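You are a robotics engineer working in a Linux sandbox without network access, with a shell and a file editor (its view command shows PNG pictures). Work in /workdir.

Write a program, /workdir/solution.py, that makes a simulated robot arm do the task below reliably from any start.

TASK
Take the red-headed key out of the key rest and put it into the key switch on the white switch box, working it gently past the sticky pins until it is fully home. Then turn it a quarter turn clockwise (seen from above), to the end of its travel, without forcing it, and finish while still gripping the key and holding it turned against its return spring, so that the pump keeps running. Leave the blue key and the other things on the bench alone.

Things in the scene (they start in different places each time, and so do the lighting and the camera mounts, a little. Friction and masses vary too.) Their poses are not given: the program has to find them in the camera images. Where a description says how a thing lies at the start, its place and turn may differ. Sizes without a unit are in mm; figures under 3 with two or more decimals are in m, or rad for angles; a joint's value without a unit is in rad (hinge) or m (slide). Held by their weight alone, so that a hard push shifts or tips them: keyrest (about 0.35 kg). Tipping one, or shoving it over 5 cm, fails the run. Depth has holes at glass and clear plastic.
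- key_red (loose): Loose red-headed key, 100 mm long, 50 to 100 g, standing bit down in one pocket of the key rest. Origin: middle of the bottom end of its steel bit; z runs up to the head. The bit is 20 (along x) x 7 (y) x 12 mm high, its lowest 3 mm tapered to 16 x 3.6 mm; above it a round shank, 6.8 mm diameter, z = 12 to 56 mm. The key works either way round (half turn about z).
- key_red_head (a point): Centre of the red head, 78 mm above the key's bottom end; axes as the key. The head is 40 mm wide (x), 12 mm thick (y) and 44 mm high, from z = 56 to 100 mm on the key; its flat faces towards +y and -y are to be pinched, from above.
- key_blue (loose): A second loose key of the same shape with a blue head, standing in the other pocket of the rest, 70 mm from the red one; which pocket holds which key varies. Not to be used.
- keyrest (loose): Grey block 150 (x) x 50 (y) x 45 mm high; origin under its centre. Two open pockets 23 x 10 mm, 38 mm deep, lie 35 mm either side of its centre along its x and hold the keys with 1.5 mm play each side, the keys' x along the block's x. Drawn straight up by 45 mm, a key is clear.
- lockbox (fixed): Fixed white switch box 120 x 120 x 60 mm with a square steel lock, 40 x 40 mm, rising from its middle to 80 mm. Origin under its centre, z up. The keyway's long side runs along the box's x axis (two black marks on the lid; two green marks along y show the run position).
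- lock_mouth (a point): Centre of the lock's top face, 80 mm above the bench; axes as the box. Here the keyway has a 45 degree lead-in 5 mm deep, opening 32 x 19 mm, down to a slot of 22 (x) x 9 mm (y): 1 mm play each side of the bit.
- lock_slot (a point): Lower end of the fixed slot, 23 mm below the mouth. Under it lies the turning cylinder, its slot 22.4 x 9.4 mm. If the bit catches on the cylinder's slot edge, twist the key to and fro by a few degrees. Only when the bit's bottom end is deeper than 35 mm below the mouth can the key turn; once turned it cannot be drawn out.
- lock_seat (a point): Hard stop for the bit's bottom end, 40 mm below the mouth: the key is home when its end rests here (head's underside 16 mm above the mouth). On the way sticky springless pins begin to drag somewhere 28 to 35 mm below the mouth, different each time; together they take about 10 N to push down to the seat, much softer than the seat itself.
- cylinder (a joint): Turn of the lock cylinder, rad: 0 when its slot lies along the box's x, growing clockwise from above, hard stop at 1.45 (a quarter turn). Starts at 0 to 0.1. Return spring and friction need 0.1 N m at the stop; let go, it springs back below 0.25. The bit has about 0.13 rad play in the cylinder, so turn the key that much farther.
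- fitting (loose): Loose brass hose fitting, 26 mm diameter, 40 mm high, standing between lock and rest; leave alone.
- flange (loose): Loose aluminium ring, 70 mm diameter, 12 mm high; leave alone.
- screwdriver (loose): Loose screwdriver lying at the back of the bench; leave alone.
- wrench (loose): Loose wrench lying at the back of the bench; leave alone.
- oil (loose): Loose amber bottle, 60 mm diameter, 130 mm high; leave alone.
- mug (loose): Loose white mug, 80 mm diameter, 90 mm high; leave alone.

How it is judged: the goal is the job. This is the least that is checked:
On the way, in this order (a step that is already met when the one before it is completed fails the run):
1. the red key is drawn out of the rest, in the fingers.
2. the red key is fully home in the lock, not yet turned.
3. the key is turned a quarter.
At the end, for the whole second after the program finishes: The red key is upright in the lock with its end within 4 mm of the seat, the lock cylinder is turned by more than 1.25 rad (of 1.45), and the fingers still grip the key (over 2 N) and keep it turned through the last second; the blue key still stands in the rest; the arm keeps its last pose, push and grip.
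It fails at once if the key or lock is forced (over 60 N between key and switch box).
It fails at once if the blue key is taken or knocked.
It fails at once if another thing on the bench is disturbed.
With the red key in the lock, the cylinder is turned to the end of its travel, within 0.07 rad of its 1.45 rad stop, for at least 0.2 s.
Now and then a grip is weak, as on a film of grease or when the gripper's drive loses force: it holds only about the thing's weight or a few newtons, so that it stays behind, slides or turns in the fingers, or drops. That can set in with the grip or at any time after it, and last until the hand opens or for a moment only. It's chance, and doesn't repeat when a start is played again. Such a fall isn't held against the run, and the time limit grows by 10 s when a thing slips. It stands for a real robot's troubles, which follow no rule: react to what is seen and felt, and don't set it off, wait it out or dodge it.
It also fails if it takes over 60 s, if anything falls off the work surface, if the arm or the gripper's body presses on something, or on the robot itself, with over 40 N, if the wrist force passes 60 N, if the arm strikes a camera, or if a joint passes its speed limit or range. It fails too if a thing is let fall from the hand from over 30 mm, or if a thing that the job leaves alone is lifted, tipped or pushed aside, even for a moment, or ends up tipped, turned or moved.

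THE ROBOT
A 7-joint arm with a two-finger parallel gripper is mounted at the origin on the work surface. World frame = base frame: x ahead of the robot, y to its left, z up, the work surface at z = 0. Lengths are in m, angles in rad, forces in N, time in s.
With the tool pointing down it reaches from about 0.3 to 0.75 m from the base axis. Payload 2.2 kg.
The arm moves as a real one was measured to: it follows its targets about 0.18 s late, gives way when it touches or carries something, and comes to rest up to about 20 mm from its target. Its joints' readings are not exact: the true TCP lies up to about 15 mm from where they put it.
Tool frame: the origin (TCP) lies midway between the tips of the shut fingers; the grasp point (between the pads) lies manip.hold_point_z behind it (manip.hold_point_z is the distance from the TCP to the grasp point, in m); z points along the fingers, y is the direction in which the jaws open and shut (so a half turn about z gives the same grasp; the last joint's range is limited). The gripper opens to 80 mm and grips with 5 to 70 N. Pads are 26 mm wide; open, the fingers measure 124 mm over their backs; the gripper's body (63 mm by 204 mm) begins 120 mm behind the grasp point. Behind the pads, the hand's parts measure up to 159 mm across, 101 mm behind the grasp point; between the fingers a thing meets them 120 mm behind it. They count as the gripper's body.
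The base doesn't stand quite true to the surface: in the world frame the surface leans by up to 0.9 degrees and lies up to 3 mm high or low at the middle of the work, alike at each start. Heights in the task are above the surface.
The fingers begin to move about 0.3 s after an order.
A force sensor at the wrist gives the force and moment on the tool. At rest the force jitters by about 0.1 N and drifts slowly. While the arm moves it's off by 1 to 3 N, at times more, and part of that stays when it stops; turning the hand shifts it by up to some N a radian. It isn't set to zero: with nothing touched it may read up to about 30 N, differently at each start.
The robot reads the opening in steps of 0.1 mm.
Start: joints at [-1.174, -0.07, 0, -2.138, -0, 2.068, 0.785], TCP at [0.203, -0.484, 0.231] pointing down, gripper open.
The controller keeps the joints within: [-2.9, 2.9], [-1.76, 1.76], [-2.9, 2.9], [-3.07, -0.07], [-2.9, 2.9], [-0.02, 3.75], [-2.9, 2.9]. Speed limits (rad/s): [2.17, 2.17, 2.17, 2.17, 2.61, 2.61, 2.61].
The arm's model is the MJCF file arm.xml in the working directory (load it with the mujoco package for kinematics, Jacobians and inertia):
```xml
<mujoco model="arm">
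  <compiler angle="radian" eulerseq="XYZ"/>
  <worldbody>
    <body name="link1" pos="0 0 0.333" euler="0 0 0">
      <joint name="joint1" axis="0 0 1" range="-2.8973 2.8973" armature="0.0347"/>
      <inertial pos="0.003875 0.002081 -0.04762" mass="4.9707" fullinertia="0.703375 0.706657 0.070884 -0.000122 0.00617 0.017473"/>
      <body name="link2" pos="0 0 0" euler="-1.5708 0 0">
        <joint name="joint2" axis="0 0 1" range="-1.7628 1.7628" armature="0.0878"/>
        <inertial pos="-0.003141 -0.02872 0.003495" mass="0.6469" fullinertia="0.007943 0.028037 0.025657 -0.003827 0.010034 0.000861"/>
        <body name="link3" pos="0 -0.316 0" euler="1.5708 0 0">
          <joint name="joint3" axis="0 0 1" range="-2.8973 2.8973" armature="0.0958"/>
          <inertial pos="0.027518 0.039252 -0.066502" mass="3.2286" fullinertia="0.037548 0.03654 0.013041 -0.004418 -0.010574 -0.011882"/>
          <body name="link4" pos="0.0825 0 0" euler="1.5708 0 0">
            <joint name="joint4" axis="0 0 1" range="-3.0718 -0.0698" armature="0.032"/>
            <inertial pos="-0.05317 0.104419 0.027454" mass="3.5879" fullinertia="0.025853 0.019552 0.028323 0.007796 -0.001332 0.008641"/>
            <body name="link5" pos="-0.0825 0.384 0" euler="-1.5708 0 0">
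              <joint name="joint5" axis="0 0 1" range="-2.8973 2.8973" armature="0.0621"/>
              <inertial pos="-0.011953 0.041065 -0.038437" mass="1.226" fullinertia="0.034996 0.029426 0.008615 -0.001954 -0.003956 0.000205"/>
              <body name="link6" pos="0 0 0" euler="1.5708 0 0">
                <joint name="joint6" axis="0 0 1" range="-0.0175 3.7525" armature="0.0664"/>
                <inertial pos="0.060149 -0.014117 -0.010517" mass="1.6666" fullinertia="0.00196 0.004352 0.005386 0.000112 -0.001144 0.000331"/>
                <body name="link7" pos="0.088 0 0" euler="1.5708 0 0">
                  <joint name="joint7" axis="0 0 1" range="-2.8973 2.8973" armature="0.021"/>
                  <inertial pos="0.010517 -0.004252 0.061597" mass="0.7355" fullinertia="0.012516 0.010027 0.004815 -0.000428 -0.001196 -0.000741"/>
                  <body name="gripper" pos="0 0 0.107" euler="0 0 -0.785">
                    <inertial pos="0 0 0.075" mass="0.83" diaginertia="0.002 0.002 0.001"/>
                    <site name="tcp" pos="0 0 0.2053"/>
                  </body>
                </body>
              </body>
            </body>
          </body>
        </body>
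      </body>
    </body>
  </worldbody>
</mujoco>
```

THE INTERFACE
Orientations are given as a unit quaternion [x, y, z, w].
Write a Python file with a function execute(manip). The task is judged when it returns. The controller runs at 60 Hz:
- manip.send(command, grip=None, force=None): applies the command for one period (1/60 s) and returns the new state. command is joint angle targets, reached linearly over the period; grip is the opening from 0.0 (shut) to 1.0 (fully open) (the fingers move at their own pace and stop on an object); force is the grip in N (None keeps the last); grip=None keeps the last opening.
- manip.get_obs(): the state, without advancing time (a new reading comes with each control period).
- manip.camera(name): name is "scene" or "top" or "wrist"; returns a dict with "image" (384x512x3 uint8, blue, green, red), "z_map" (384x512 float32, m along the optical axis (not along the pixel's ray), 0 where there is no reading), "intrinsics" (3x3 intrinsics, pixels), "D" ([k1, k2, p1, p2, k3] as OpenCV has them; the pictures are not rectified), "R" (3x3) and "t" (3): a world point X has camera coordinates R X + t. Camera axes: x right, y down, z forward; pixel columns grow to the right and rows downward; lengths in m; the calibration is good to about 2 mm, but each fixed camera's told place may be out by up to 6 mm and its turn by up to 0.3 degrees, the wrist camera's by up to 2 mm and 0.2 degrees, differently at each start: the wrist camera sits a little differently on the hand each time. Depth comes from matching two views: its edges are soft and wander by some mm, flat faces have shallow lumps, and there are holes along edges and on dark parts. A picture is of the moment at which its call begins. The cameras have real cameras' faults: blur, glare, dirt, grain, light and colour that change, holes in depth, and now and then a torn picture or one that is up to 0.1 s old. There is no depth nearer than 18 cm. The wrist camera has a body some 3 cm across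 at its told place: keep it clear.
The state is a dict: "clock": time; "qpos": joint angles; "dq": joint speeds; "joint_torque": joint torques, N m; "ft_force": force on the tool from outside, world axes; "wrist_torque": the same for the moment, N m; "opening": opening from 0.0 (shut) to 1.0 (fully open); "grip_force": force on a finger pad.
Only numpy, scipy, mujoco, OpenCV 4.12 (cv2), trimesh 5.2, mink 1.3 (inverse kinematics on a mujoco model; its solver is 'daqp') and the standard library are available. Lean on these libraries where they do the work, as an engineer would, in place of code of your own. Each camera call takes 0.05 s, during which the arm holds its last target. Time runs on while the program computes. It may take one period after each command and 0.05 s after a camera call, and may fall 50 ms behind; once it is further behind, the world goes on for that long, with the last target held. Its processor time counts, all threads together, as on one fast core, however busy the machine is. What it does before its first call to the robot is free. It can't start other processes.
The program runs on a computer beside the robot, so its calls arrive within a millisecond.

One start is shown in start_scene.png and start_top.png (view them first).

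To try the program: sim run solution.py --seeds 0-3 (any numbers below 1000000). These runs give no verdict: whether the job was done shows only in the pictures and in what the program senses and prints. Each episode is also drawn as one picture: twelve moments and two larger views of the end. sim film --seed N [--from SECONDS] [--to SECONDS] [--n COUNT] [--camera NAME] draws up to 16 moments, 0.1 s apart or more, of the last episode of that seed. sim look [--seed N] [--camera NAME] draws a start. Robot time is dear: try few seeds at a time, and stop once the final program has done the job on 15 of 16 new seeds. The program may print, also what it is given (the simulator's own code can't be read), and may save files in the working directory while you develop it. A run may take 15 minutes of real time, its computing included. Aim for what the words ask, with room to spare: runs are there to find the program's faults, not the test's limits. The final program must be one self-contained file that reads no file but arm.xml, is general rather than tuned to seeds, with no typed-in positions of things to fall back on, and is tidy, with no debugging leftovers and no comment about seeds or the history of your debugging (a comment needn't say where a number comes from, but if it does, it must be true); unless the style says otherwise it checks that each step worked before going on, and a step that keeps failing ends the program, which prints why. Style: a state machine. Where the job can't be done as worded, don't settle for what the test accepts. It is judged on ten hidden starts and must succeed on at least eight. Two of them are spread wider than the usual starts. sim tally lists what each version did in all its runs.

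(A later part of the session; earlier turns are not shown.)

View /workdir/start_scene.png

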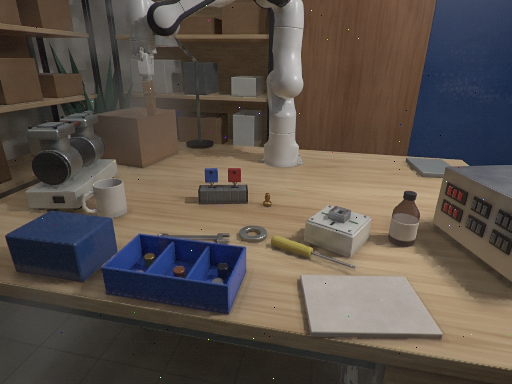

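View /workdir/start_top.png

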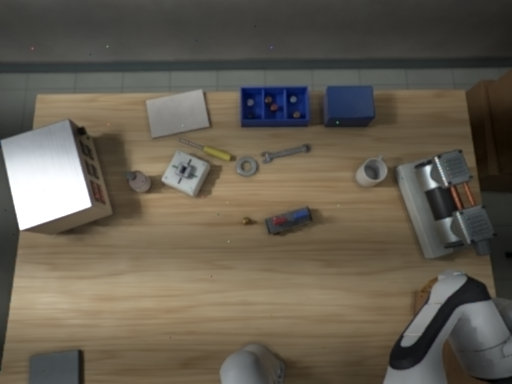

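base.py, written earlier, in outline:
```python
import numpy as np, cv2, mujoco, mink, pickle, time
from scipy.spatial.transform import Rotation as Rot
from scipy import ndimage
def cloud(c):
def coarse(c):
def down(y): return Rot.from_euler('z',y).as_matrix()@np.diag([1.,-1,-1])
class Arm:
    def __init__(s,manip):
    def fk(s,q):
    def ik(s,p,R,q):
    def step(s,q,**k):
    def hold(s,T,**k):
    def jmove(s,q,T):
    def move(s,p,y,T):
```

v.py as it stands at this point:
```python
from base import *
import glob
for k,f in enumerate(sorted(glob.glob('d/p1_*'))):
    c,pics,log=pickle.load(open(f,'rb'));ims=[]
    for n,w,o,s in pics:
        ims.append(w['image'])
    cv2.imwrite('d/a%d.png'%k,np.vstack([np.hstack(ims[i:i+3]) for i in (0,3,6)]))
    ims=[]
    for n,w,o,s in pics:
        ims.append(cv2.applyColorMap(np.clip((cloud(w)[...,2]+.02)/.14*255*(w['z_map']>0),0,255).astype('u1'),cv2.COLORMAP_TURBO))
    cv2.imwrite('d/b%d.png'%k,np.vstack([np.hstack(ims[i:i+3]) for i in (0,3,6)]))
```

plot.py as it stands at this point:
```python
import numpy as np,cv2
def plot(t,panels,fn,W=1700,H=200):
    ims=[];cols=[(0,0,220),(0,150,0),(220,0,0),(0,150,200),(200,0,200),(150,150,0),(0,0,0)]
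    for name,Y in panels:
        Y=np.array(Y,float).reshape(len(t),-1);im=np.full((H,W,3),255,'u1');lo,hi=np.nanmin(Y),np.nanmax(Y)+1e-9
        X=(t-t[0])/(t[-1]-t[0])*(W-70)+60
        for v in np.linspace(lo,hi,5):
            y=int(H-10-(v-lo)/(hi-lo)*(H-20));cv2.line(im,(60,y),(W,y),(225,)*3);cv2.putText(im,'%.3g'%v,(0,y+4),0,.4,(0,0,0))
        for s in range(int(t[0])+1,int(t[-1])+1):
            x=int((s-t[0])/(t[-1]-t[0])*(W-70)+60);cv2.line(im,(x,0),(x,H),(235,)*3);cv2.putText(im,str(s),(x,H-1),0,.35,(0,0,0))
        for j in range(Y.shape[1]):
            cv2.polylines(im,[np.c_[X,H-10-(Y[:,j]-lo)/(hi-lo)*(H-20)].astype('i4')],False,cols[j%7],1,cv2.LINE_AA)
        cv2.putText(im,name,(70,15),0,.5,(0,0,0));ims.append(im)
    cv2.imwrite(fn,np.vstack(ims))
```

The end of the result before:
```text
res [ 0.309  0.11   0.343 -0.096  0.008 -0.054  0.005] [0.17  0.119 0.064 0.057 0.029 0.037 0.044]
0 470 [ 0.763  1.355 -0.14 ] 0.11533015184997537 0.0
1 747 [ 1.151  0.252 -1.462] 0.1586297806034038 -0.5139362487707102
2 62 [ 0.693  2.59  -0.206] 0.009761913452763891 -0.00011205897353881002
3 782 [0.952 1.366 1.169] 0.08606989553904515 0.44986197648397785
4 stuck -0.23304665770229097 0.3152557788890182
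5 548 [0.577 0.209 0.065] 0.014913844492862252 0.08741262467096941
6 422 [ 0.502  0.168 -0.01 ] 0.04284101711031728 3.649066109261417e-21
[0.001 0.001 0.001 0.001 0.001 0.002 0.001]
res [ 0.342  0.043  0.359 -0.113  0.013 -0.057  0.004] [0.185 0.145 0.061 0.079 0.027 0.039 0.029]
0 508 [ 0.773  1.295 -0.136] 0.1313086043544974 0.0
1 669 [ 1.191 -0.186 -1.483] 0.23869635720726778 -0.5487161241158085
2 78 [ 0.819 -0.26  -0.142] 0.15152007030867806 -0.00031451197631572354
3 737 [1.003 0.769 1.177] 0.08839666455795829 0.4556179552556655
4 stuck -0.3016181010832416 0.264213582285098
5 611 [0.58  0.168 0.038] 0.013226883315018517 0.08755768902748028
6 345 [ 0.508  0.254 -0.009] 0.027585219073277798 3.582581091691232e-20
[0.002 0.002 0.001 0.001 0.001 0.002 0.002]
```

```bash
cd /workdir; cat > v.py <<'E'
from base import *
import glob
rows=[]
for k,f in enumerate(sorted(glob.glob('d/p1_*'))):
    c,pics,log=pickle.load(open(f,'rb'));A=[];B=[]
    for n,w,o,s in pics[3:]:
        im=w['image'][160:320,215:290];b,g,r=cv2.GaussianBlur(im.astype('f4'),(0,0),.7).transpose(2,0,1)
        sc=(np.minimum(r-2*g+b,r-b))/(r+15)
        A.append(cv2.resize(im,None,fx=3,fy=3,interpolation=cv2.INTER_CUBIC));B.append(cv2.resize(cv2.applyColorMap(np.clip((sc+.2)/.9*255,0,255).astype('u1'),cv2.COLORMAP_TURBO),None,fx=3,fy=3,interpolation=0))
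    cv2.imwrite('d/a%d.png'%k,np.vstack([np.hstack(A),np.hstack(B)]))
E
python v.py
```

View /workdir/d/a0.png

View /workdir/d/a1.png

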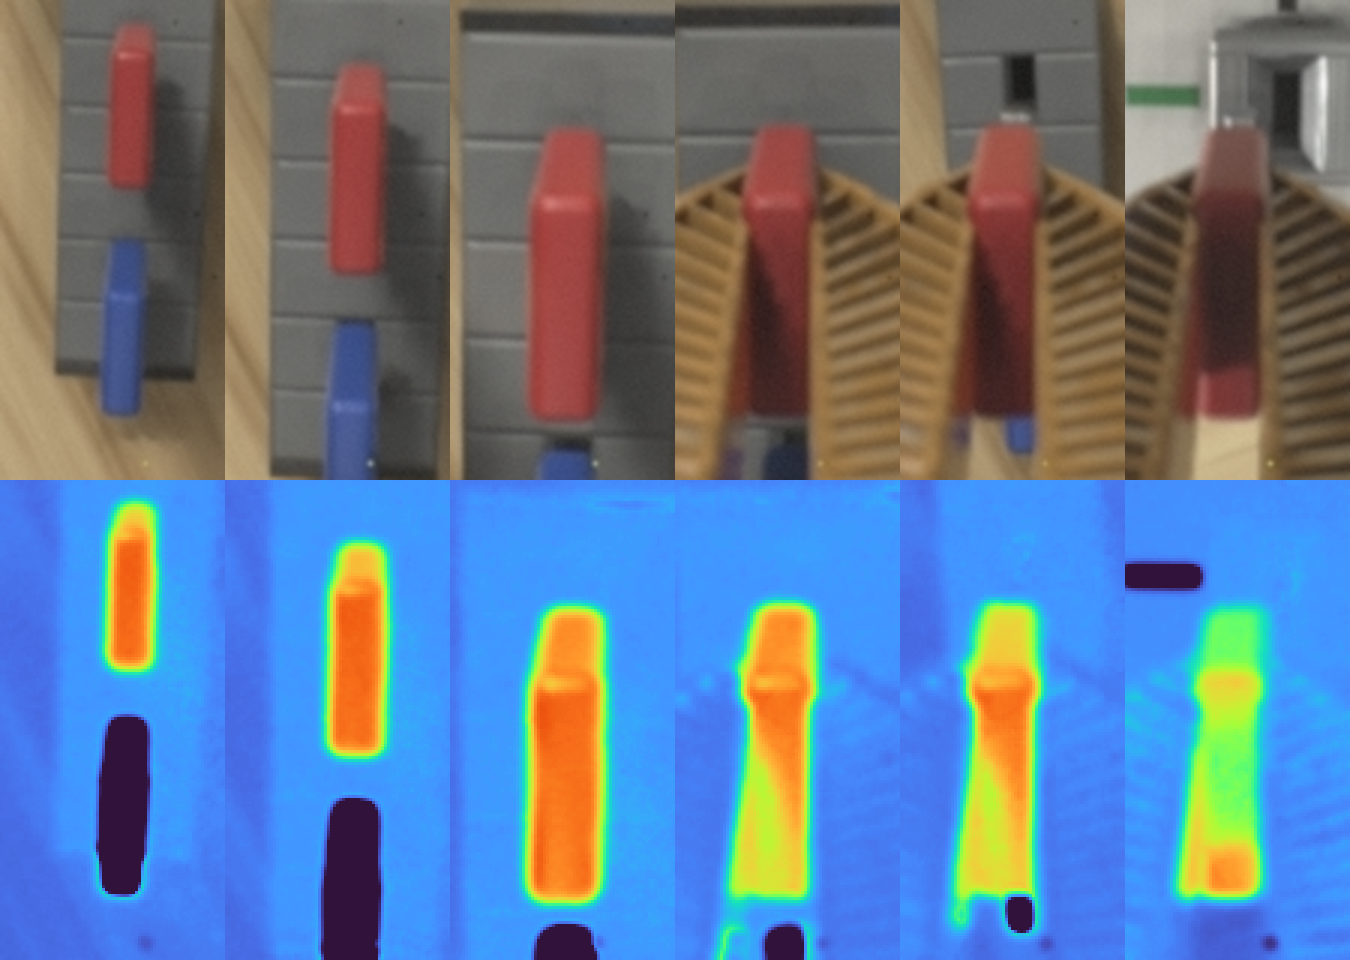

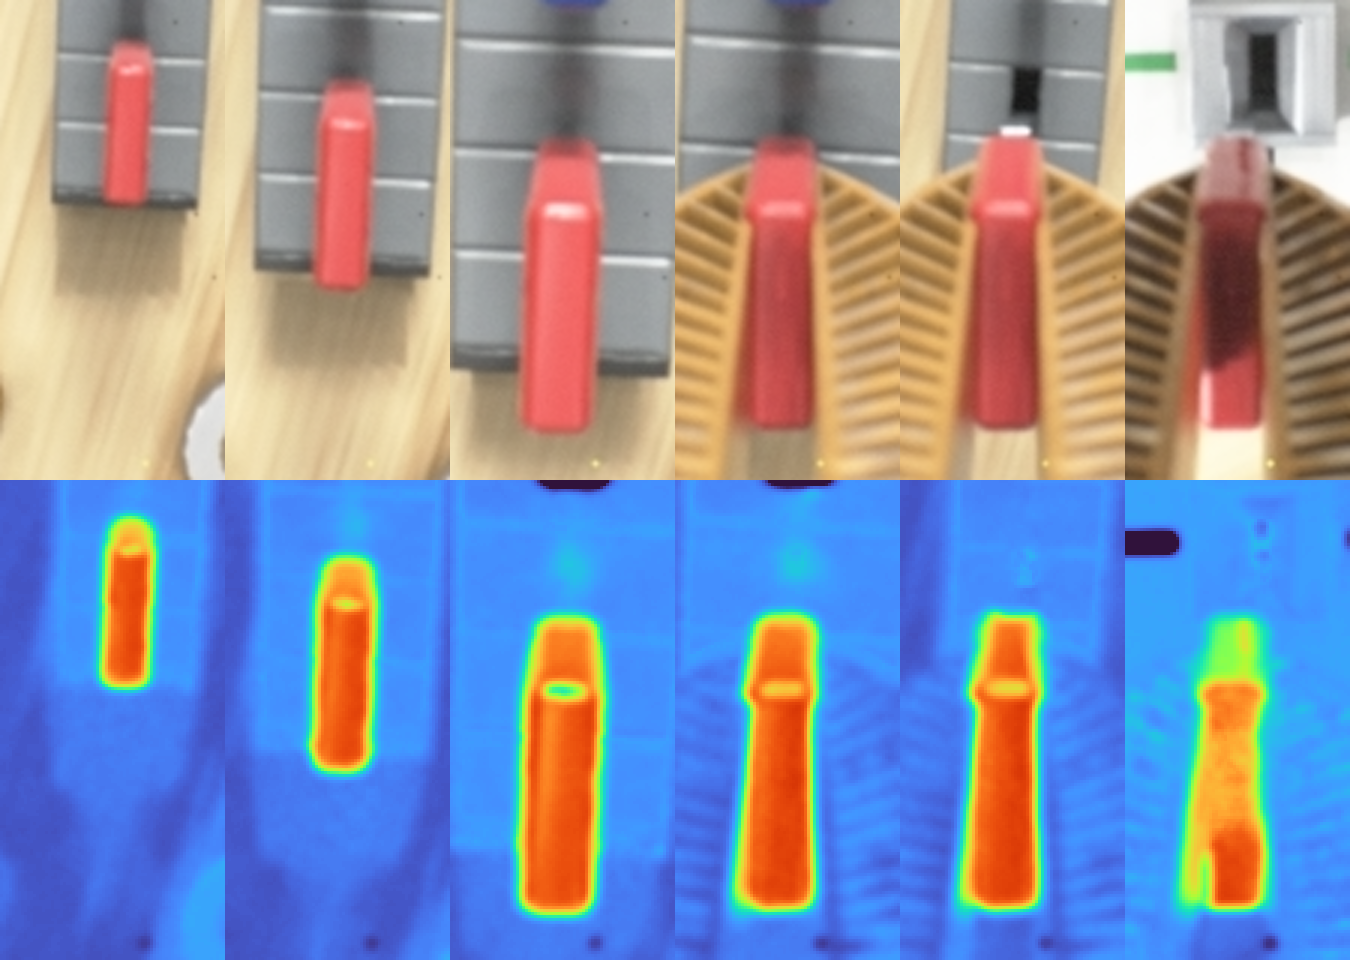

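```bash
cd /workdir; cat > solution.py <<'E'
"""Take the red key from its rest, push it home in the key switch, turn it and hold it turned.

The top camera finds the switch box and the key rest, the wrist camera measures the lock and the
key from close by, and the wrist force sensor guides the push and the turn. `Job` is the state
machine. Poses are 4x4 matrices in the frame that the joint readings give; lengths are in m.
"""
from collections import deque

import cv2
import mink
import mujoco
import numpy as np
from scipy import ndimage
from scipy.optimize import least_squares
from scipy.spatial.transform import Rotation

DT = 1 / 60
JAW_TRAVEL = 0.080

# The things, from the task's description.
HEAD_HALF = np.array([0.020, 0.006, 0.022])
HEAD_CENTRE = 0.078     # above the key's end
KEY_LENGTH = 0.100
REST_SIZE = (0.150, 0.050)
REST_HEIGHT = 0.045
POCKET_OFFSET = 0.035
POCKET_FLOOR = 0.007
BOX_SIZE = (0.120, 0.120)
LID_HEIGHT = 0.060
MOUTH_HEIGHT = 0.080
PINS_DEPTH = 0.028      # depths are below the mouth
SEAT_DEPTH = 0.040
KEY_TURN = 1.45 + 0.13  # the cylinder's travel and the bit's play in it

# How the job is done.
GRIP_FORCE = 45.0
GRIP_HEIGHT = 0.062     # of the fingertips above the key's end
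APPROACH_GAP = 0.036    # between the fingers on the way down to the head
LOOK_HEIGHT = 0.035     # of the fingertips above the head while it is measured
CARRY_HEIGHT = 0.125    # of the key's end above the bench
CATCH_FORCE = 7.0       # the most that is pushed above the pins
SEAT_FORCE = 20.0
HOLD_FORCE = 4.0
STOP_TORQUE = 0.15      # the rise in torque that tells the end stop


class Failure(Exception):
    """The job cannot go on."""


# ---------------------------------------------------------------------------------- geometry

def pose(position=(0, 0, 0), rotvec=(0, 0, 0)):
    T = np.eye(4)
    T[:3, :3] = cv2.Rodrigues(np.asarray(rotvec, float))[0]
    T[:3, 3] = position
    return T


def up(height):
    return pose((0, 0, height))


def spin(angle):
    return pose(rotvec=(0, 0, angle))


def transform(T, points):
    return points @ T[:3, :3].T + T[:3, 3]


def heading(T):
    return np.arctan2(T[1, 0], T[0, 0])


def wrap(angle, period):
    return (angle + period / 2) % period - period / 2


def aligned(T, axis):
    """T, tilted about its origin so that its z lies along the axis."""
    tilted = T.copy()
    tilted[:3, :3] = Rotation.align_vectors([axis], [T[:3, 2]])[0].as_matrix() @ T[:3, :3]
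    return tilted


def ease(seconds):
    """Minimum-jerk progress from 0 to 1, one value for each control period."""
    t = np.linspace(0, 1, int(seconds / DT) + 2)[1:]
    return t ** 3 * (10 - 15 * t + 6 * t ** 2)


inv = np.linalg.inv
HAND_ON_KEY = pose((0, 0, GRIP_HEIGHT), (np.pi, 0, 0))


# ------------------------------------------------------------------------------------ vision

class View:
    """One picture with its depth and its camera's geometry."""

    _rays = {}

    def __init__(self, manip, name):
        shot = manip.camera(name)
        self.name, self.image, self.depth = name, shot["image"], shot["z_map"]
        self.K, self.D = shot["intrinsics"], shot["D"]
        self.from_world = np.eye(4)
        self.from_world[:3, :3], self.from_world[:3, 3] = shot["R"], shot["t"]

    def rays(self):
        if self.name not in self._rays:
            rows, cols = np.indices(self.depth.shape, dtype=np.float32)
            pixels = np.stack([cols, rows], -1).reshape(-1, 1, 2)
            xy = cv2.undistortPoints(pixels, self.K, self.D).reshape(*rows.shape, 2)
            self._rays[self.name] = np.dstack([xy, np.ones_like(rows)])
        return self._rays[self.name]

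    def points(self, mask=True):
        """World points of the pixels in the mask that have depth."""
        mask = mask & (self.depth > 0)
        return transform(inv(self.from_world), self.rays()[mask] * self.depth[mask][:, None])

    def project(self, points):
        local = transform(self.from_world, points.reshape(-1, 3))
        pixels = cv2.projectPoints(local, np.zeros(3), np.zeros(3), self.K, self.D)[0]
        return pixels.reshape(*points.shape[:-1], 2)

    def colours(self, points):
        """The picture's colours at a 2-D grid of world points."""
        pixels = self.project(points).astype(np.float32)
        return cv2.remap(self.image, pixels, None, cv2.INTER_LINEAR).astype(float)

    def redness(self):
        """High on the red head; near zero on grey, on wood and on the orange fingers."""
        b, g, r = cv2.split(cv2.GaussianBlur(self.image.astype(np.float32), (0, 0), 0.7))
        return np.minimum(r - 2 * g + b, r - b) / (r + 15)


def grid(T, xs, ys):
    """World points of a grid in T's xy plane, indexed [x, y]."""
    x, y = np.meshgrid(xs, ys, indexing="ij")
    return transform(T, np.dstack([x, y, np.zeros_like(x)]))


def fit_bench(points):
    """A frame whose xy plane is the bench top, or None."""
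    near = points[(np.abs(points[:, 2]) < 0.035) & (np.hypot(*points[:, :2].T) < 0.8)][::11]
    if len(near) < 300:
        return None
    A = np.c_[near[:, :2], np.ones(len(near))]
    plane = np.array([0, 0, np.median(near[:, 2])])
    for band in (0.015, 0.008, 0.004, 0.003):
        inliers = np.abs(A @ plane - near[:, 2]) < band
        plane = np.linalg.lstsq(A[inliers], near[inliers, 2], rcond=None)[0]
    return aligned(up(plane[2]), (-plane[0], -plane[1], 1))


def rectangles(points, height, size, cell=0.004):
    """Poses, best first, of the level patches at this height that have about this size."""
    xy = points[np.abs(points[:, 2] - height) < 0.008, :2]
    if len(xy) < 50:
        return []
    cells = tuple(((xy - xy.min(0)) / cell).astype(int).T + 3)
    raster = np.zeros((cells[0].max() + 4, cells[1].max() + 4), bool)
    raster[cells] = True
    square = np.ones((3, 3), bool)
    raster = ndimage.binary_fill_holes(ndimage.binary_closing(raster, square))
    labels = ndimage.label(ndimage.binary_opening(raster, square))[0][cells]
    found = []
    for label in np.unique(labels[labels > 0]):
        centre, sides, degrees = cv2.minAreaRect(xy[labels == label].astype(np.float32))
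        yaw = np.radians(degrees) + (np.pi / 2 if sides[0] < sides[1] else 0)
        misfit = np.abs(np.sort(sides)[::-1] - size).max()
        if misfit < 0.018:
            found.append((misfit, pose((*centre, 0), (0, 0, yaw))))
    return [T for _, T in sorted(found, key=lambda item: item[0])]


def height_at(points, T, half_size, least=0.0):
    """Median height of the points over a rectangle around T that are higher than `least`."""
    local = transform(inv(T), points)
    inside = (np.abs(local[:, :2]) < half_size).all(1) & (local[:, 2] > least)
    return np.median(local[inside, 2]) if inside.sum() >= 5 else 0.0


def lid_marks(view, lid):
    """Sideways offset and greenness of each of the four marks on the lid, anticlockwise."""
    along, across = np.linspace(0.033, 0.045, 13), np.linspace(-0.012, 0.012, 49)
    offsets, greenness = [], []
    for quarter in range(4):
        profile = view.colours(grid(lid @ spin(quarter * np.pi / 2), along, across)).mean(0)
        dark = ndimage.black_tophat(np.log(profile[:, 2] + 10), 25)
        weights = np.maximum(dark - dark.max() / 2, 0) + 1e-9
        b, g, r = np.average(profile, 0, weights)
        offsets.append(np.average(across, weights=weights))
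        greenness.append(g - (b + r) / 2)
    return np.array(offsets), np.array(greenness), along.mean()


def find_lock(view):
    """Pose of the lock's mouth, x along the keyway, or None."""
    points = view.points()
    bench = fit_bench(points)
    if bench is None:
        return None
    points = transform(inv(bench), points)
    points = points[points[:, 2] > 0.04]
    for box in rectangles(points, LID_HEIGHT, BOX_SIZE):
        lid_height = height_at(points, box, 0.05)
        if abs(height_at(points, box, 0.018) - MOUTH_HEIGHT) > 0.010:
            continue
        lid = bench @ box @ up(lid_height)
        for _ in range(2):
            offsets, greenness, radius = lid_marks(view, lid)
            shift = ((offsets[3] - offsets[1]) / 2, (offsets[0] - offsets[2]) / 2, 0)
            lid = lid @ pose(shift, (0, 0, offsets.mean() / radius))
        if greenness[::2].sum() > greenness[1::2].sum():
            lid = lid @ spin(np.pi / 2)
        return lid @ up(MOUTH_HEIGHT - LID_HEIGHT)
    return None


def find_pocket(view):
    """Pose of the floor of the pocket that holds the redder of the rest's two keys, or None."""
    points = view.points()
    bench = fit_bench(points)
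    if bench is None:
        return None
    points = transform(inv(bench), points)
    points = points[points[:, 2] > 0.03]
    for rest in rectangles(points, REST_HEIGHT, REST_SIZE):
        pockets = [rest @ pose((x, 0, POCKET_FLOOR)) for x in (-POCKET_OFFSET, POCKET_OFFSET)]
        if min(height_at(points, pocket, 0.018, 0.075) for pocket in pockets) == 0:
            continue
        xs, ys = np.linspace(-0.015, 0.015, 11), np.linspace(-0.006, 0.006, 5)
        tops = [view.colours(grid(bench @ pocket @ up(KEY_LENGTH), xs, ys)) for pocket in pockets]
        return bench @ pockets[np.argmax([(top[..., 2] - top[..., 0]).mean() for top in tops])]
    return None


HEAD_CORNERS = (np.array(list(np.ndindex(2, 2, 2))) * 2 - 1) * HEAD_HALF + (0, 0, HEAD_CENTRE)


def red_patch(view, near, reach):
    """Mask of the largest red patch that lies within reach of a world point, or None."""
    labels, count = ndimage.label(view.redness() > 0.22)
    areas = np.bincount(labels.ravel())
    for label in sorted(range(1, count + 1), key=lambda k: -areas[k]):
        if areas[label] < 120:
            break
        points = view.points(labels == label)
        if len(points) > 30 and np.linalg.norm(np.median(points, 0) - near) < reach:
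            return ndimage.binary_fill_holes(labels == label)
    return None


def fit_head(view, mask, guess, lean):
    """Key pose that fits the head's outline and depth, leaning about `lean` from the guess."""
    contours = cv2.findContours(mask.astype(np.uint8), cv2.RETR_EXTERNAL, cv2.CHAIN_APPROX_NONE)[0]
    outline = max(contours, key=len)[::2, 0].astype(float)
    points = view.points(ndimage.binary_erosion(mask, iterations=3))
    if len(points) < 20:
        return None
    points = points[::len(points) // 100 + 1]
    head = guess @ up(HEAD_CENTRE)
    head[:3, 3] = np.median(points, 0) - head[:3, :3] @ (np.abs(head[2, :3]) > 0.8) * 0 \
        - np.array([0, 0, np.abs(head[2, :3]) @ HEAD_HALF])

    def key_at(x):
        return head @ pose(x[:3], x[3:]) @ up(-HEAD_CENTRE)

    def residuals(x):
        key = key_at(x)
        corners = view.project(transform(key, HEAD_CORNERS))
        hull = corners[cv2.convexHull(corners.astype(np.float32), returnPoints=False)[:, 0]]
        edges = np.roll(hull, -1, 0) - hull
        normals = np.c_[edges[:, 1], -edges[:, 0]] / np.linalg.norm(edges, axis=1)[:, None]
        outside = (outline @ normals.T - (hull * normals).sum(1)).max(1)
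        local = transform(inv(key), points) - (0, 0, HEAD_CENTRE)
        off_surface = (np.abs(local) - HEAD_HALF).max(1)
        return np.r_[outside, off_surface / 0.001, 3 * x[3:5] / lean]

    fit = least_squares(residuals, np.zeros(6), loss="soft_l1", x_scale=[0.001] * 3 + [0.03] * 3,
                        ftol=1e-3, max_nfev=25)
    return key_at(fit.x) if np.median(np.abs(fit.fun)) < 1.2 else None


def find_key(view, foot):
    """Pose of the red key standing in the hole whose floor is about at `foot`, or None."""
    bench = fit_bench(view.points())
    mask = red_patch(view, (foot @ up(KEY_LENGTH))[:3, 3], 0.045)
    if bench is None or mask is None:
        return None
    return fit_head(view, mask, aligned(foot, bench[:3, 2]), 0.02)


def head_ends(view, hand):
    """First and last picture row of the red head between the fingers, or None."""
    column = int(round(view.project(hand[:3, 3])[0]))
    strip = np.median(view.redness()[:, column - 4:column + 5], 1)
    labels, count = ndimage.label(ndimage.binary_closing(strip > 0.15, np.ones(9)))
    if count == 0:
        return None
    rows = np.flatnonzero(labels == np.argmax(np.bincount(labels)[1:]) + 1)
    return np.array([rows[0], rows[-1]], float) if len(rows) > 25 else None


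def expected_ends(view, key):
    rows = view.project(transform(key, HEAD_CORNERS))[:, 1]
    return np.array([rows.min(), rows.max()])


# --------------------------------------------------------------------------------------- arm

class Arm:
    """Makes the soft arm follow a reference by adding the torques that it lacks to its targets.

    The springs, dampers, friction, load and delay below were fitted to logged free motion.
    """

    JOINT_SPRING = np.diag([40.0, 30, 50, 25, 35, 25, 10])
    JOINT_DAMPER = np.diag([5.0, 6, 6, 6, 3, 2.2, 1.2])
    FLANGE_SPRING = np.repeat([400.0, 15.0], 3)
    FLANGE_DAMPER = np.repeat([37.0, 2.0], 3)
    FRICTION = np.array([0.77, 1.17, 0.72, 0.97, 0.55, 0.58, 0.50])
    LOAD = np.array([-0.14, -1.47, -0.17, 1.17, 0, 0.05, 0])
    DELAY = 4           # control periods
    WRIST_LIMIT = 2.75

    def __init__(self, manip):
        self.manip = manip
        self.model = mujoco.MjModel.from_xml_path("arm.xml")
        self.data = mujoco.MjData(self.model)
        self.config = mink.Configuration(self.model)
        self.reach = mink.FrameTask("tcp", "site", position_cost=1.0, orientation_cost=0.3)
        self.elbow = mink.PostureTask(self.model, cost=[0, 0, 0.1, 0, 0, 0, 0])
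        self.elbow.set_target(np.zeros(7))
        self.obs = manip.get_obs()
        self.references = deque([self.obs["qpos"]] * (self.DELAY + 1), self.DELAY + 1)
        self.integral = np.zeros(7)
        self.readings = deque(maxlen=12)
        self.zero = np.zeros(6)

    # Kinematics.

    def forward(self, q):
        self.data.qpos[:] = q
        mujoco.mj_kinematics(self.model, self.data)
        T = np.eye(4)
        T[:3, :3], T[:3, 3] = self.data.site_xmat[0].reshape(3, 3), self.data.site_xpos[0]
        return T

    def inverse(self, hand, start):
        self.config.update(start)
        self.reach.set_target(mink.SE3.from_matrix(hand))
        for _ in range(40):
            change = mink.solve_ik(self.config, [self.reach, self.elbow], 1.0, "daqp", 1e-6)
            size = np.abs(change).max()
            self.config.integrate_inplace(change, min(1.0, 0.3 / max(size, 1e-9)))
            if size < 2e-3:
                break
        if np.abs(self.forward(self.config.q) - hand)[:3].max() > 0.01:
            raise Failure(f"the hand cannot reach {hand[:3, 3].round(3)}")
        return self.config.q

    @staticmethod
    def wrist_angle(hand, near):
        """Last joint's angle for a hand that points down, in the full turn around `near`."""
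        return near + wrap(np.pi / 4 + np.arctan2(hand[1, 3], hand[0, 3]) - heading(hand) - near,
                           2 * np.pi)

    def facing(self, T, near):
        """T or its half turn, whichever puts the last joint closer to `near`."""
        return min((T, T @ spin(np.pi)), key=lambda U: abs(self.wrist_angle(U, near) - near))

    # Senses.

    @property
    def hand(self):
        return self.forward(self.obs["qpos"])

    @property
    def target(self):
        return self.forward(self.references[-1])

    @property
    def gap(self):
        return self.obs["opening"] * JAW_TRAVEL

    def tare(self):
        self.zero = np.mean(self.readings, 0)

    def wrench(self, count=4):
        """Force and moment on the tool since the last tare, world axes, over `count` periods."""
        local = np.mean(list(self.readings)[-count:], 0) - self.zero
        return local.reshape(2, 3) @ self.hand[:3, :3].T

    # Motion.

    def step(self, q, push=(0, 0, 0), free=True, **grip):
        """One period towards q. `push` is a force to exert; the integrator runs only if free."""
        speed = (q - self.references[-1]) / DT
        acceleration = (speed - (self.references[-1] - self.references[-2]) / DT) / DT
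        error = self.references[-self.DELAY] - self.obs["qpos"]
        self.references.append(q)

        self.data.qpos[:] = self.obs["qpos"]
        mujoco.mj_forward(self.model, self.data)
        flange, tip, inertial = np.zeros((6, 7)), np.zeros((3, 7)), np.zeros(7)
        mujoco.mj_jacBody(self.model, self.data, flange[:3], flange[3:], self.model.nbody - 1)
        mujoco.mj_jacSite(self.model, self.data, tip, None, 0)
        mujoco.mj_mulM(self.model, self.data, inertial, np.clip(acceleration, -6, 6) * free)
        spring = self.JOINT_SPRING + flange.T * self.FLANGE_SPRING @ flange
        damper = self.JOINT_DAMPER + flange.T * self.FLANGE_DAMPER @ flange

        if free:
            self.integral += 2.0 * DT * spring @ np.clip(error, -0.01, 0.01)
            self.integral = np.clip(self.integral, -1.5 * self.FRICTION, 1.5 * self.FRICTION)
        friction = 0.8 * self.FRICTION * np.tanh(speed / 0.01 + error / 0.003)
        torque = damper @ speed + inertial + friction + self.LOAD + self.integral + tip.T @ push
        self.obs = self.manip.send(q + np.linalg.solve(spring, torque), **grip)
        # The sensor's offset turns with the hand, so readings are kept in the hand's axes.
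        reading = np.array([self.obs["ft_force"], self.obs["wrist_torque"]]) @ self.hand[:3, :3]
        self.readings.append(reading.ravel())

    def track(self, hand, **options):
        self.step(self.inverse(hand, self.references[-1]), **options)

    def wait(self, seconds, **options):
        for _ in range(round(seconds / DT)):
            self.step(self.references[-1], **options)

    def settle(self, tolerance=0.001, timeout=1.0):
        """Waits until the hand is still and close to its reference."""
        for _ in range(round(timeout / DT)):
            self.wait(DT)
            error = (inv(self.target) @ self.hand - np.eye(4))[:3] * (0.1, 0.1, 0.1, 1)
            if np.abs(error).max() < tolerance and np.abs(self.obs["dq"]).max() < 0.02:
                break

    def travel(self, hand):
        """Moves in joint space to a pose that points down."""
        start = self.references[-1]
        guess = start.copy()
        guess[0], guess[6] = np.arctan2(hand[1, 3], hand[0, 3]), self.wrist_angle(hand, 0.0)
        change = self.inverse(hand, guess) - start
        pace = np.abs(change) / (0.7, 0.7, 0.7, 0.7, 1.0, 1.0, 1.0)
        for s in ease(max(pace.max(), 0.5 + 0.6 * pace.max())):
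            self.step(start + s * change)

    def line(self, hand, seconds):
        """Poses along a straight line from the present reference to `hand`."""
        start = self.target
        change = inv(start) @ hand
        turn = Rotation.from_matrix(change[:3, :3]).as_rotvec()
        return [start @ pose(s * change[:3, 3], s * turn) for s in ease(seconds)]

    def move(self, hand, seconds, limit=np.inf, **options):
        """Moves in a straight line; stops and returns False if the force passes the limit."""
        for waypoint in self.line(hand, seconds):
            self.track(waypoint, **options)
            if np.linalg.norm(self.wrench()[0]) > limit:
                self.stop()
                return False
        return True

    def stop(self):
        """Makes the place where the arm is its reference."""
        self.references.extend([self.obs["qpos"]] * len(self.references))

    def set_gap(self, gap, **options):
        self.wait(DT, grip=gap / JAW_TRAVEL, force=GRIP_FORCE, **options)


# --------------------------------------------------------------------------------------- job

class Job:
    """The state machine: each state is a method that returns the next state, or None when done."""

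    MOST_VISITS = 5

    def __init__(self, manip):
        self.manip = manip
        self.arm = Arm(manip)
        self.mouth = None       # pose of the lock's mouth
        self.foot = None        # where the key's end stands while it is not in the fingers
        self.in_lock = False
        self.grip = None        # the key's pose in the hand
        self.grip_gap = None    # the opening, when the grip was fresh
        self.row_offsets = None  # seen less expected rows of the head, when the grip was fresh
        self.note = "start"

    def run(self):
        state, visits = self.survey, {}
        while state:
            name = state.__name__
            visits[name] = visits.get(name, 0) + 1
            if visits[name] > self.MOST_VISITS:
                raise Failure(f"'{name}' keeps failing; last trouble: {self.note}")
            print(f"{self.arm.obs['clock']:5.1f} s  {name}")
            state = state()

    def because(self, note, state):
        self.note = note
        print(f"         {note}")
        return state

    # Looking.

    def measure(self, camera, finder, tolerance):
        """A pose on which two pictures agree, which a torn or stale picture would not."""
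        seen = []
        for _ in range(5):
            found = finder(View(self.manip, camera))
            self.arm.wait(DT)
            if found is None:
                continue
            for earlier in seen:
                change = inv(earlier) @ found
                yaw = wrap(heading(change), np.pi)
                if np.linalg.norm(change[:3, 3]) < tolerance and abs(yaw) < 0.05:
                    return earlier @ pose(change[:3, 3] / 2, (0, 0, yaw / 2))
            seen.append(found)
        return None

    @property
    def key(self):
        return self.arm.hand @ self.grip

    @property
    def depth(self):
        return -(inv(self.mouth) @ self.key)[2, 3]

    def hand_for(self, key):
        return key @ inv(self.grip)

    def row_errors(self):
        """Seen less expected picture rows of the held head's two ends; None if it isn't seen."""
        seen = []
        for _ in range(4):
            view = View(self.manip, "wrist")
            ends = head_ends(view, self.arm.hand)
            if ends is None:
                continue
            errors = ends - expected_ends(view, self.key)
            for earlier in seen:
                if np.abs(errors - earlier).max() < 2.5:
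                    return (errors + earlier) / 2, view
            seen.append(errors)
        return None, None

    def check_grip(self):
        """Tells "firm", "slipped" or "lost", and follows the key's slide and swing in the fingers."""
        if self.arm.gap < HEAD_HALF[1]:
            return "lost"
        errors, view = self.row_errors()
        if errors is None:
            return "lost"
        errors = errors - self.row_offsets
        print("   rows", errors.round(1), self.arm.gap, self.arm.obs["grip_force"])
        if np.abs(errors).max() < 3.5:
            return "firm"
        hand, seen = self.arm.hand, expected_ends(view, self.key) + errors

        def grip_at(x):
            pivot = self.manip.hold_point_z
            return pose((0, 0, x[0] - pivot), (0, x[1], 0)) @ up(pivot) @ self.grip

        fit = least_squares(lambda x: np.r_[expected_ends(view, hand @ grip_at(x)) - seen, x[1] / 0.1],
                            np.zeros(2), x_scale=[0.001, 0.03])
        self.grip = grip_at(fit.x)
        print(f"         the key slid {fit.x[0] * 1000:.0f} mm and swung {fit.x[1]:.2f} rad")
        return "slipped"

    def grip_failing(self):
        """Whether the jaws have lost force, shut on nothing or been prised apart."""
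        return (self.arm.obs["grip_force"] < GRIP_FORCE / 2
                or abs(self.arm.gap - self.grip_gap) > 0.003)

    # States.

    def survey(self):
        self.mouth = self.measure("top", find_lock, 0.006)
        self.foot = self.measure("top", find_pocket, 0.008)
        if self.mouth is None or self.foot is None:
            return self.because("the top camera does not show both box and rest", self.survey)
        return self.measure_lock

    def measure_lock(self):
        # The last joint starts half of the turn before the middle of its range.
        before_turn = -KEY_TURN / 2
        self.mouth = self.arm.facing(self.mouth, before_turn)
        self.arm.travel(self.mouth @ pose((-0.01, 0, 0.04)) @ HAND_ON_KEY)
        self.arm.settle(0.004)
        mouth = self.measure("wrist", find_lock, 0.0015)
        if mouth is None:
            self.mouth = self.mouth @ up(0.02)
            return self.because("the wrist camera does not show the lock", self.measure_lock)
        self.mouth = self.arm.facing(mouth, self.arm.obs["qpos"][6])
        if abs(heading(inv(self.arm.hand) @ self.mouth)) > 0.3:
            return self.because("the keyway lies another way than it seemed", self.measure_lock)
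        self.foot = self.arm.facing(self.foot, np.clip(self.arm.obs["qpos"][6], -1.0, 1.0))
        over_rest = self.foot @ up(CARRY_HEIGHT - POCKET_FLOOR) @ HAND_ON_KEY
        self.arm.travel(over_rest)
        return self.grasp

    def grasp(self):
        arm = self.arm
        arm.set_gap(JAW_TRAVEL)
        arm.move(self.foot @ up(KEY_LENGTH + LOOK_HEIGHT - GRIP_HEIGHT) @ HAND_ON_KEY, 0.7)
        arm.settle(0.003)
        key = self.measure("wrist", lambda view: find_key(view, self.foot), 0.0015)
        if key is None:
            return self.because("the wrist camera does not show the red key", self.grasp)
        print("   key", (inv(self.foot) @ key)[:3].round(4).tolist())
        arm.set_gap(APPROACH_GAP)
        arm.move(key @ up(KEY_LENGTH + 0.01 - GRIP_HEIGHT) @ HAND_ON_KEY, 0.5)
        arm.tare()
        if not arm.move(key @ HAND_ON_KEY, 0.8, limit=8.0):
            return self.because("the fingers met something on the way down", self.grasp)
        arm.settle(0.0007)
        arm.tare()
        self.grip = inv(arm.hand) @ key
        print("   grip", self.grip[:3].round(4).tolist())
        # The jaws centre the head and lay its faces flat on the pads.
        self.grip = pose((self.grip[0, 3], 0, self.grip[2, 3]),
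                         (0, np.arctan2(-self.grip[2, 0], self.grip[0, 0]), 0)) @ pose(rotvec=(np.pi, 0, 0))
        arm.set_gap(0.0)
        for _ in range(round(1.2 / DT)):
            arm.wait(DT, free=False)
            if arm.obs["grip_force"] > 0.9 * GRIP_FORCE:
                break
        arm.wait(0.1, free=False)
        self.grip_gap = arm.gap
        self.row_offsets, _ = self.row_errors()
        print("   offsets", self.row_offsets, arm.gap, arm.wrench()[0].round(1))
        if (self.grip_failing() or abs(arm.gap - 2 * HEAD_HALF[1]) > 0.004
                or self.row_offsets is None or np.abs(self.row_offsets).max() > 8):
            return self.because("the grip on the head is not sound", self.release)
        return self.push_home if self.in_lock else self.draw

    def release(self):
        self.arm.stop()
        self.arm.set_gap(APPROACH_GAP, free=False)
        self.arm.wait(0.6, free=False)
        self.arm.move(up(0.05) @ self.arm.target, 0.6)
        return self.grasp

    def draw(self):
        arm = self.arm
        standing = arm.target
        # The first lift leaves the bit in its pocket, where a weak grip does no harm.
        arm.move(standing @ up(-0.02), 0.5, limit=10.0, free=False)
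        if self.grip_failing() or self.check_grip() != "firm":
            arm.move(standing, 0.5, limit=5.0, free=False)
            return self.because("the key does not come up with the fingers", self.release)
        arm.move(standing @ up(POCKET_FLOOR - CARRY_HEIGHT), 0.9)
        return self.carry

    def carry(self):
        arm = self.arm
        if self.check_grip() == "lost":
            return self.because("the key stayed behind", self.release)
        arm.travel(self.hand_for(self.entry @ up(CARRY_HEIGHT - MOUTH_HEIGHT)))
        return self.insert

    @property
    def entry(self):
        """The key's pose at the mouth, turned to the middle of where the cylinder may stand."""
        return self.mouth @ spin(-0.03)

    def insert(self):
        arm = self.arm
        if self.check_grip() == "lost":
            raise Failure("the key was dropped")
        arm.move(self.hand_for(self.entry @ up(0.006)), 0.6)
        arm.settle(0.001)
        arm.wait(0.1)
        arm.tare()
        return self.push_home

    def push_home(self):
        arm = self.arm
        goal, push, shift, phase = self.depth, 0.0, np.zeros(2), 0.0
        depths = deque(maxlen=round(0.4 / DT))
        down = -self.mouth[:3, 2]
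        for _ in range(round(8.0 / DT)):
            depth = self.depth
            depths.append(depth)
            force = arm.wrench()[0] @ self.mouth[:3, :3]
            most = SEAT_FORCE if depth > PINS_DEPTH - 0.002 else CATCH_FORCE
            goal = min(goal + 0.025 * DT, depth + 0.004)
            held_back = goal - depth > 0.003
            if force[2] > most:
                push -= 10.0 * DT
            elif held_back:
                push += 20.0 * DT
            push = np.clip(min(push, force[2] + 4.0), 0, most + 4.0)
            # Give way to the side, and twist to and fro while the bit is caught.
            shift += 0.003 * DT * (force[:2] - np.clip(force[:2], -1.5, 1.5))
            stalled = len(depths) == depths.maxlen and depth - depths[0] < 0.0004
            caught = stalled and force[2] > 0.7 * most and depth < SEAT_DEPTH - 0.004
            if caught or phase % (2 * np.pi) > 0.1:
                phase = (phase + 2 * np.pi / 60) % (2 * np.pi)
            key = self.entry @ pose((*np.clip(shift, -0.01, 0.01), -goal), (0, 0, -0.07 * np.sin(phase)))
            arm.track(self.hand_for(key), push=push * down, free=False)
            LOG.append((arm.obs["clock"], depth * 1e3, goal * 1e3, push, *force, *(shift * 1e3), phase))
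            seated = stalled and force[2] > 0.9 * SEAT_FORCE and depth > SEAT_DEPTH - 0.004
            if seated or depth > SEAT_DEPTH + 0.006 or self.grip_failing():
                break
        print("   depth", depth, force.round(1), shift)
        for s in ease(0.4):
            arm.wait(DT, push=(push + s * (min(push, HOLD_FORCE) - push)) * down, free=False)
        grip = self.check_grip()
        if seated and grip == "firm":
            return self.turn
        self.foot = self.mouth @ up(-SEAT_DEPTH)
        if self.depth > 0.015:
            self.in_lock = True
            return self.because(f"the key stopped {self.depth * 1000:.0f} mm deep, grip {grip}", self.release)
        arm.stop()
        arm.move(self.hand_for(self.entry @ up(0.02)), 0.7)
        return self.because("the key did not enter the keyway", self.insert)

    def turn(self):
        arm = self.arm
        axis = self.mouth[:3, 2]
        home = aligned(self.key, axis)
        start = angle = -heading(inv(self.mouth) @ home)
        options = dict(push=-HOLD_FORCE * axis, free=False)
        near = KEY_TURN - 0.2

        def turn_to(angle):
            arm.track(self.hand_for(home @ spin(start - angle)), **options)
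            force, moment = arm.wrench()
            turned = -heading(inv(self.mouth) @ self.key)
            LOG2.append((arm.obs["clock"], angle, turned, moment @ axis, *force, arm.gap * 1e3, self.depth * 1e3))
            return moment @ axis, turned

        for s in ease(1.8):
            angle = start + s * (near - start)
            torque, turned = turn_to(angle)
        spring = arm.wrench(10)[1] @ axis
        while angle < KEY_TURN + 0.2:
            angle += 0.15 * DT
            torque, turned = turn_to(angle)
            if torque > spring + STOP_TORQUE:
                break
        for _ in range(60):
            torque, turned = turn_to(angle)
        print("   turned", turned, torque, spring, self.check_grip())
        return None


LOG, LOG2 = [], []


def execute(manip):
    try:
        Job(manip).run()
        print("done: the key is home, turned and held")
    except Failure as failure:
        print(f"stopped: {failure}")
E
cat > fake.py <<'E'
import numpy as np, mujoco
from collections import deque
Kq=np.array([40,30,50,25,35,25,10.]);Dq=np.array([4,6,5,5,3,2,1.]);Kx=np.repeat([400,15.],3);Dx=np.repeat([37,2.],3)
class Fake:
    hold_point_z=.0189
    def __init__(s,fs=1.):
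        s.m=m=mujoco.MjModel.from_xml_path('arm.xml');m.opt.timestep=1/600;m.opt.gravity[:]=0;m.opt.noslip_iterations=5
        m.dof_frictionloss[:]=np.array([.77,1.17,.72,.97,.7,.58,.5])*fs;m.dof_damping[:]=[1.3,.3,1,1,.2,.2,.2]
        s.d=mujoco.MjData(m);s.d.qpos[:]=[-1.174,-.07,0,-2.138,0,2.068,.785];s.last=s.d.qpos.copy();s.buf=deque([s.last]*31)
    def get_obs(s):return dict(clock=s.d.time,qpos=s.d.qpos.copy(),dq=s.d.qvel+np.random.randn(7)*.002,ft_force=np.zeros(3),wrist_torque=np.zeros(3),opening=1,grip_force=0)
    def send(s,c,**k):
        m,d=s.m,s.d
        for i in range(10):
            s.buf.append(s.last+(c-s.last)*(i+1)/10);u=s.buf.popleft();mujoco.mj_step1(m,d)
            J=np.zeros((6,7));mujoco.mj_jacBody(m,d,J[:3],J[3:],8)
            d.qfrc_applied[:]=(np.diag(Kq)+J.T*Kx@J)@(u-d.qpos)-(np.diag(Dq)+J.T*Dx@J)@d.qvel+J[2]*-2.6+[.14,0,.17,0,0,.15,0]
            mujoco.mj_step2(m,d)
        s.last=c.copy();return s.get_obs()
E
cat > t1.py <<'E'
from solution import *
from fake import Fake
from plot import plot
import time,pickle,glob
np.set_printoptions(precision=4,suppress=True,linewidth=160)
a=Arm(Fake());L=[];st=a.step
def step(q,**k):
    st(q,**k);r=a.forward(a.references[-4]);h=a.hand
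    L.append(np.r_[a.obs['clock'],(h-r)[:3,3]*1e3,Rotation.from_matrix(h[:3,:3]@r[:3,:3].T).as_rotvec()*1e3,a.obs['dq']])
a.step=step
P=lambda x,y,z,w:pose((x,y,z),(0,0,w))@pose(rotvec=(np.pi,0,0))
def S(t):
    t0=a.obs['clock'];a.settle(t);print('settle',round(a.obs['clock']-t0,2),L[-1][1:7].round(1))
a.travel(P(.45,.2,.18,3.0));S(.004);a.travel(P(.55,-.2,.18,1.8));a.move(P(.55,-.2,.14,1.8),.7);S(.003)
a.move(P(.558,-.195,.115,1.83),.5);a.move(P(.558,-.195,.07,1.83),.8);S(.0007);a.wait(1);a.move(P(.558,-.195,.19,1.83),1);a.travel(P(.45,.2,.18,3.0));a.move(P(.45,.2,.145,3.0),.6);S(.001);a.wait(2)
L=np.array(L);plot(L[:,0],[('e',L[:,1:4]),('rot',L[:,4:7]),('dq',L[:,7:])],'d/c.png',H=300)
t0=time.time();[a.inverse(P(.45,.2,.145+i*.001,3.0),a.config.q) for i in range(100)];print((time.time()-t0)*10,'ms')
class M:
    def __init__(s,c):s.c=c
    def camera(s,n):return s.c
sh=lambda T:None if T is None else (T[:3,3]*1e3).round(1).tolist()+[round(heading(T),3)]+T[:2,2].round(3).tolist()
for f in sorted(glob.glob('d/p0_*')):
    v=View(M(pickle.load(open(f,'rb'))['top']),'top');t0=time.time();print(sh(find_lock(v)),sh(find_pocket(v)),time.time()-t0)
for f in sorted(glob.glob('d/p1_*')):
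    c,pics,log=pickle.load(open(f,'rb'));print(c)
    for n,w,o,s in pics:
        v=View(M(w),'wrist');t0=time.time()
        if n[:3] in('box','ove'):print(n,sh(find_lock(v)),time.time()-t0)
        if n[:3]=='key':
            k=find_key(v,pose((*c['key'][:2],.007),(0,0,c['key'][2])));print(n,sh(k),time.time()-t0)
            if n=='key14':K=k
        if n=='grip':G=inv(a.forward(o['qpos']))@K
        if n in('grip','lift','over'):h=a.forward(o['qpos']);print(n,head_ends(v,h),expected_ends(v,h@G))
E
python t1.py
```

View /workdir/d/c.png

```text
settle 0.02 [-0.8 -0.5 -0.2 -0.7  1.7 -1. ]
settle 0.02 [-1.1 -0.6 -0.1  0.8  2.1  0.1]
settle 0.53 [ 0.7  0.2 -0.6  0.2  0.4 -1.6]
settle 0.62 [-0.3 -1.   0.1  0.6 -1.4  1.8]
0.3464365005493164 ms
[479.5, 259.4, 74.2, np.float64(0.447), 0.007, 0.007] [450.7, -29.3, 2.0, np.float64(1.418), 0.007, 0.007] 0.05892324447631836
[543.8, 90.9, 83.8, np.float64(-3.058), 0.006, 0.015] [516.2, -270.8, 16.0, np.float64(1.216), 0.006, 0.015] 0.04236197471618652
[461.6, -183.9, 86.2, np.float64(2.65), 0.006, 0.011] [520.8, 170.9, 8.8, np.float64(1.801), 0.006, 0.011] 0.05017542839050293
[412.2, -306.9, 90.3, np.float64(2.73), 0.003, 0.011] [585.5, 208.3, 9.7, np.float64(1.105), 0.003, 0.011] 0.04091835021972656
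{'key': (np.float64(0.5871531487365093), np.float64(0.2102731210626643), np.float64(1.126525929535115)), 'box': (0.41423559188842773, -0.30901825428009033, np.float64(-0.4197626573283273))}
box22 [409.0, -321.8, 94.0, np.float64(2.71), -0.002, 0.045] 0.04314875602722168
box16 [409.8, -319.5, 94.0, np.float64(2.711), -0.004, 0.043] 0.018529891967773438
box11 [410.5, -317.9, 93.9, np.float64(2.718), -0.005, 0.042] 0.01974654197692871
key20 [595.6, 201.6, 14.2, np.float64(1.112), -0.024, 0.027] 0.04342484474182129
key14 [593.7, 202.7, 14.1, np.float64(1.1), -0.024, 0.031] 0.025312423706054688
key08 [592.0, 203.8, 11.9, np.float64(1.107), -0.02, 0.037] 0.035437583923339844
grip [201. 298.] [200.3305 301.5494]
lift [201. 297.] [200.3312 301.5497]
over [409.7, -320.2, 94.0, np.float64(2.711), -0.003, 0.043] 0.01726555824279785
over [204. 299.] [200.3335 301.5521]
{'key': (np.float64(0.521794893643426), np.float64(0.17497791589134326), np.float64(1.8243349883667836)), 'box': (0.46283435821533203, -0.18670086562633514, np.float64(-0.5227965648989397))}
box22 [464.8, -197.3, 93.8, np.float64(2.637), -0.011, 0.037] 0.016651630401611328
box16 [464.8, -195.0, 93.8, np.float64(2.641), -0.012, 0.035] 0.013517618179321289
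box11 [464.6, -193.4, 93.5, np.float64(2.642), -0.013, 0.034] 0.01553797721862793
key20 [531.1, 166.1, 15.8, np.float64(1.782), -0.023, 0.025] 0.021784543991088867
key14 [529.7, 167.4, 15.7, np.float64(1.789), -0.023, 0.03] 0.022727012634277344
key08 [528.9, 167.5, 13.8, np.float64(1.784), -0.028, 0.051] 0.03049778938293457
grip [204. 303.] [206.881  308.9093]
lift [205. 303.] [206.8778 308.9047]
over [463.9, -197.5, 94.0, np.float64(2.663), -0.012, 0.036] 0.014175653457641602
over [207. 303.] [206.8856 308.9146]
```

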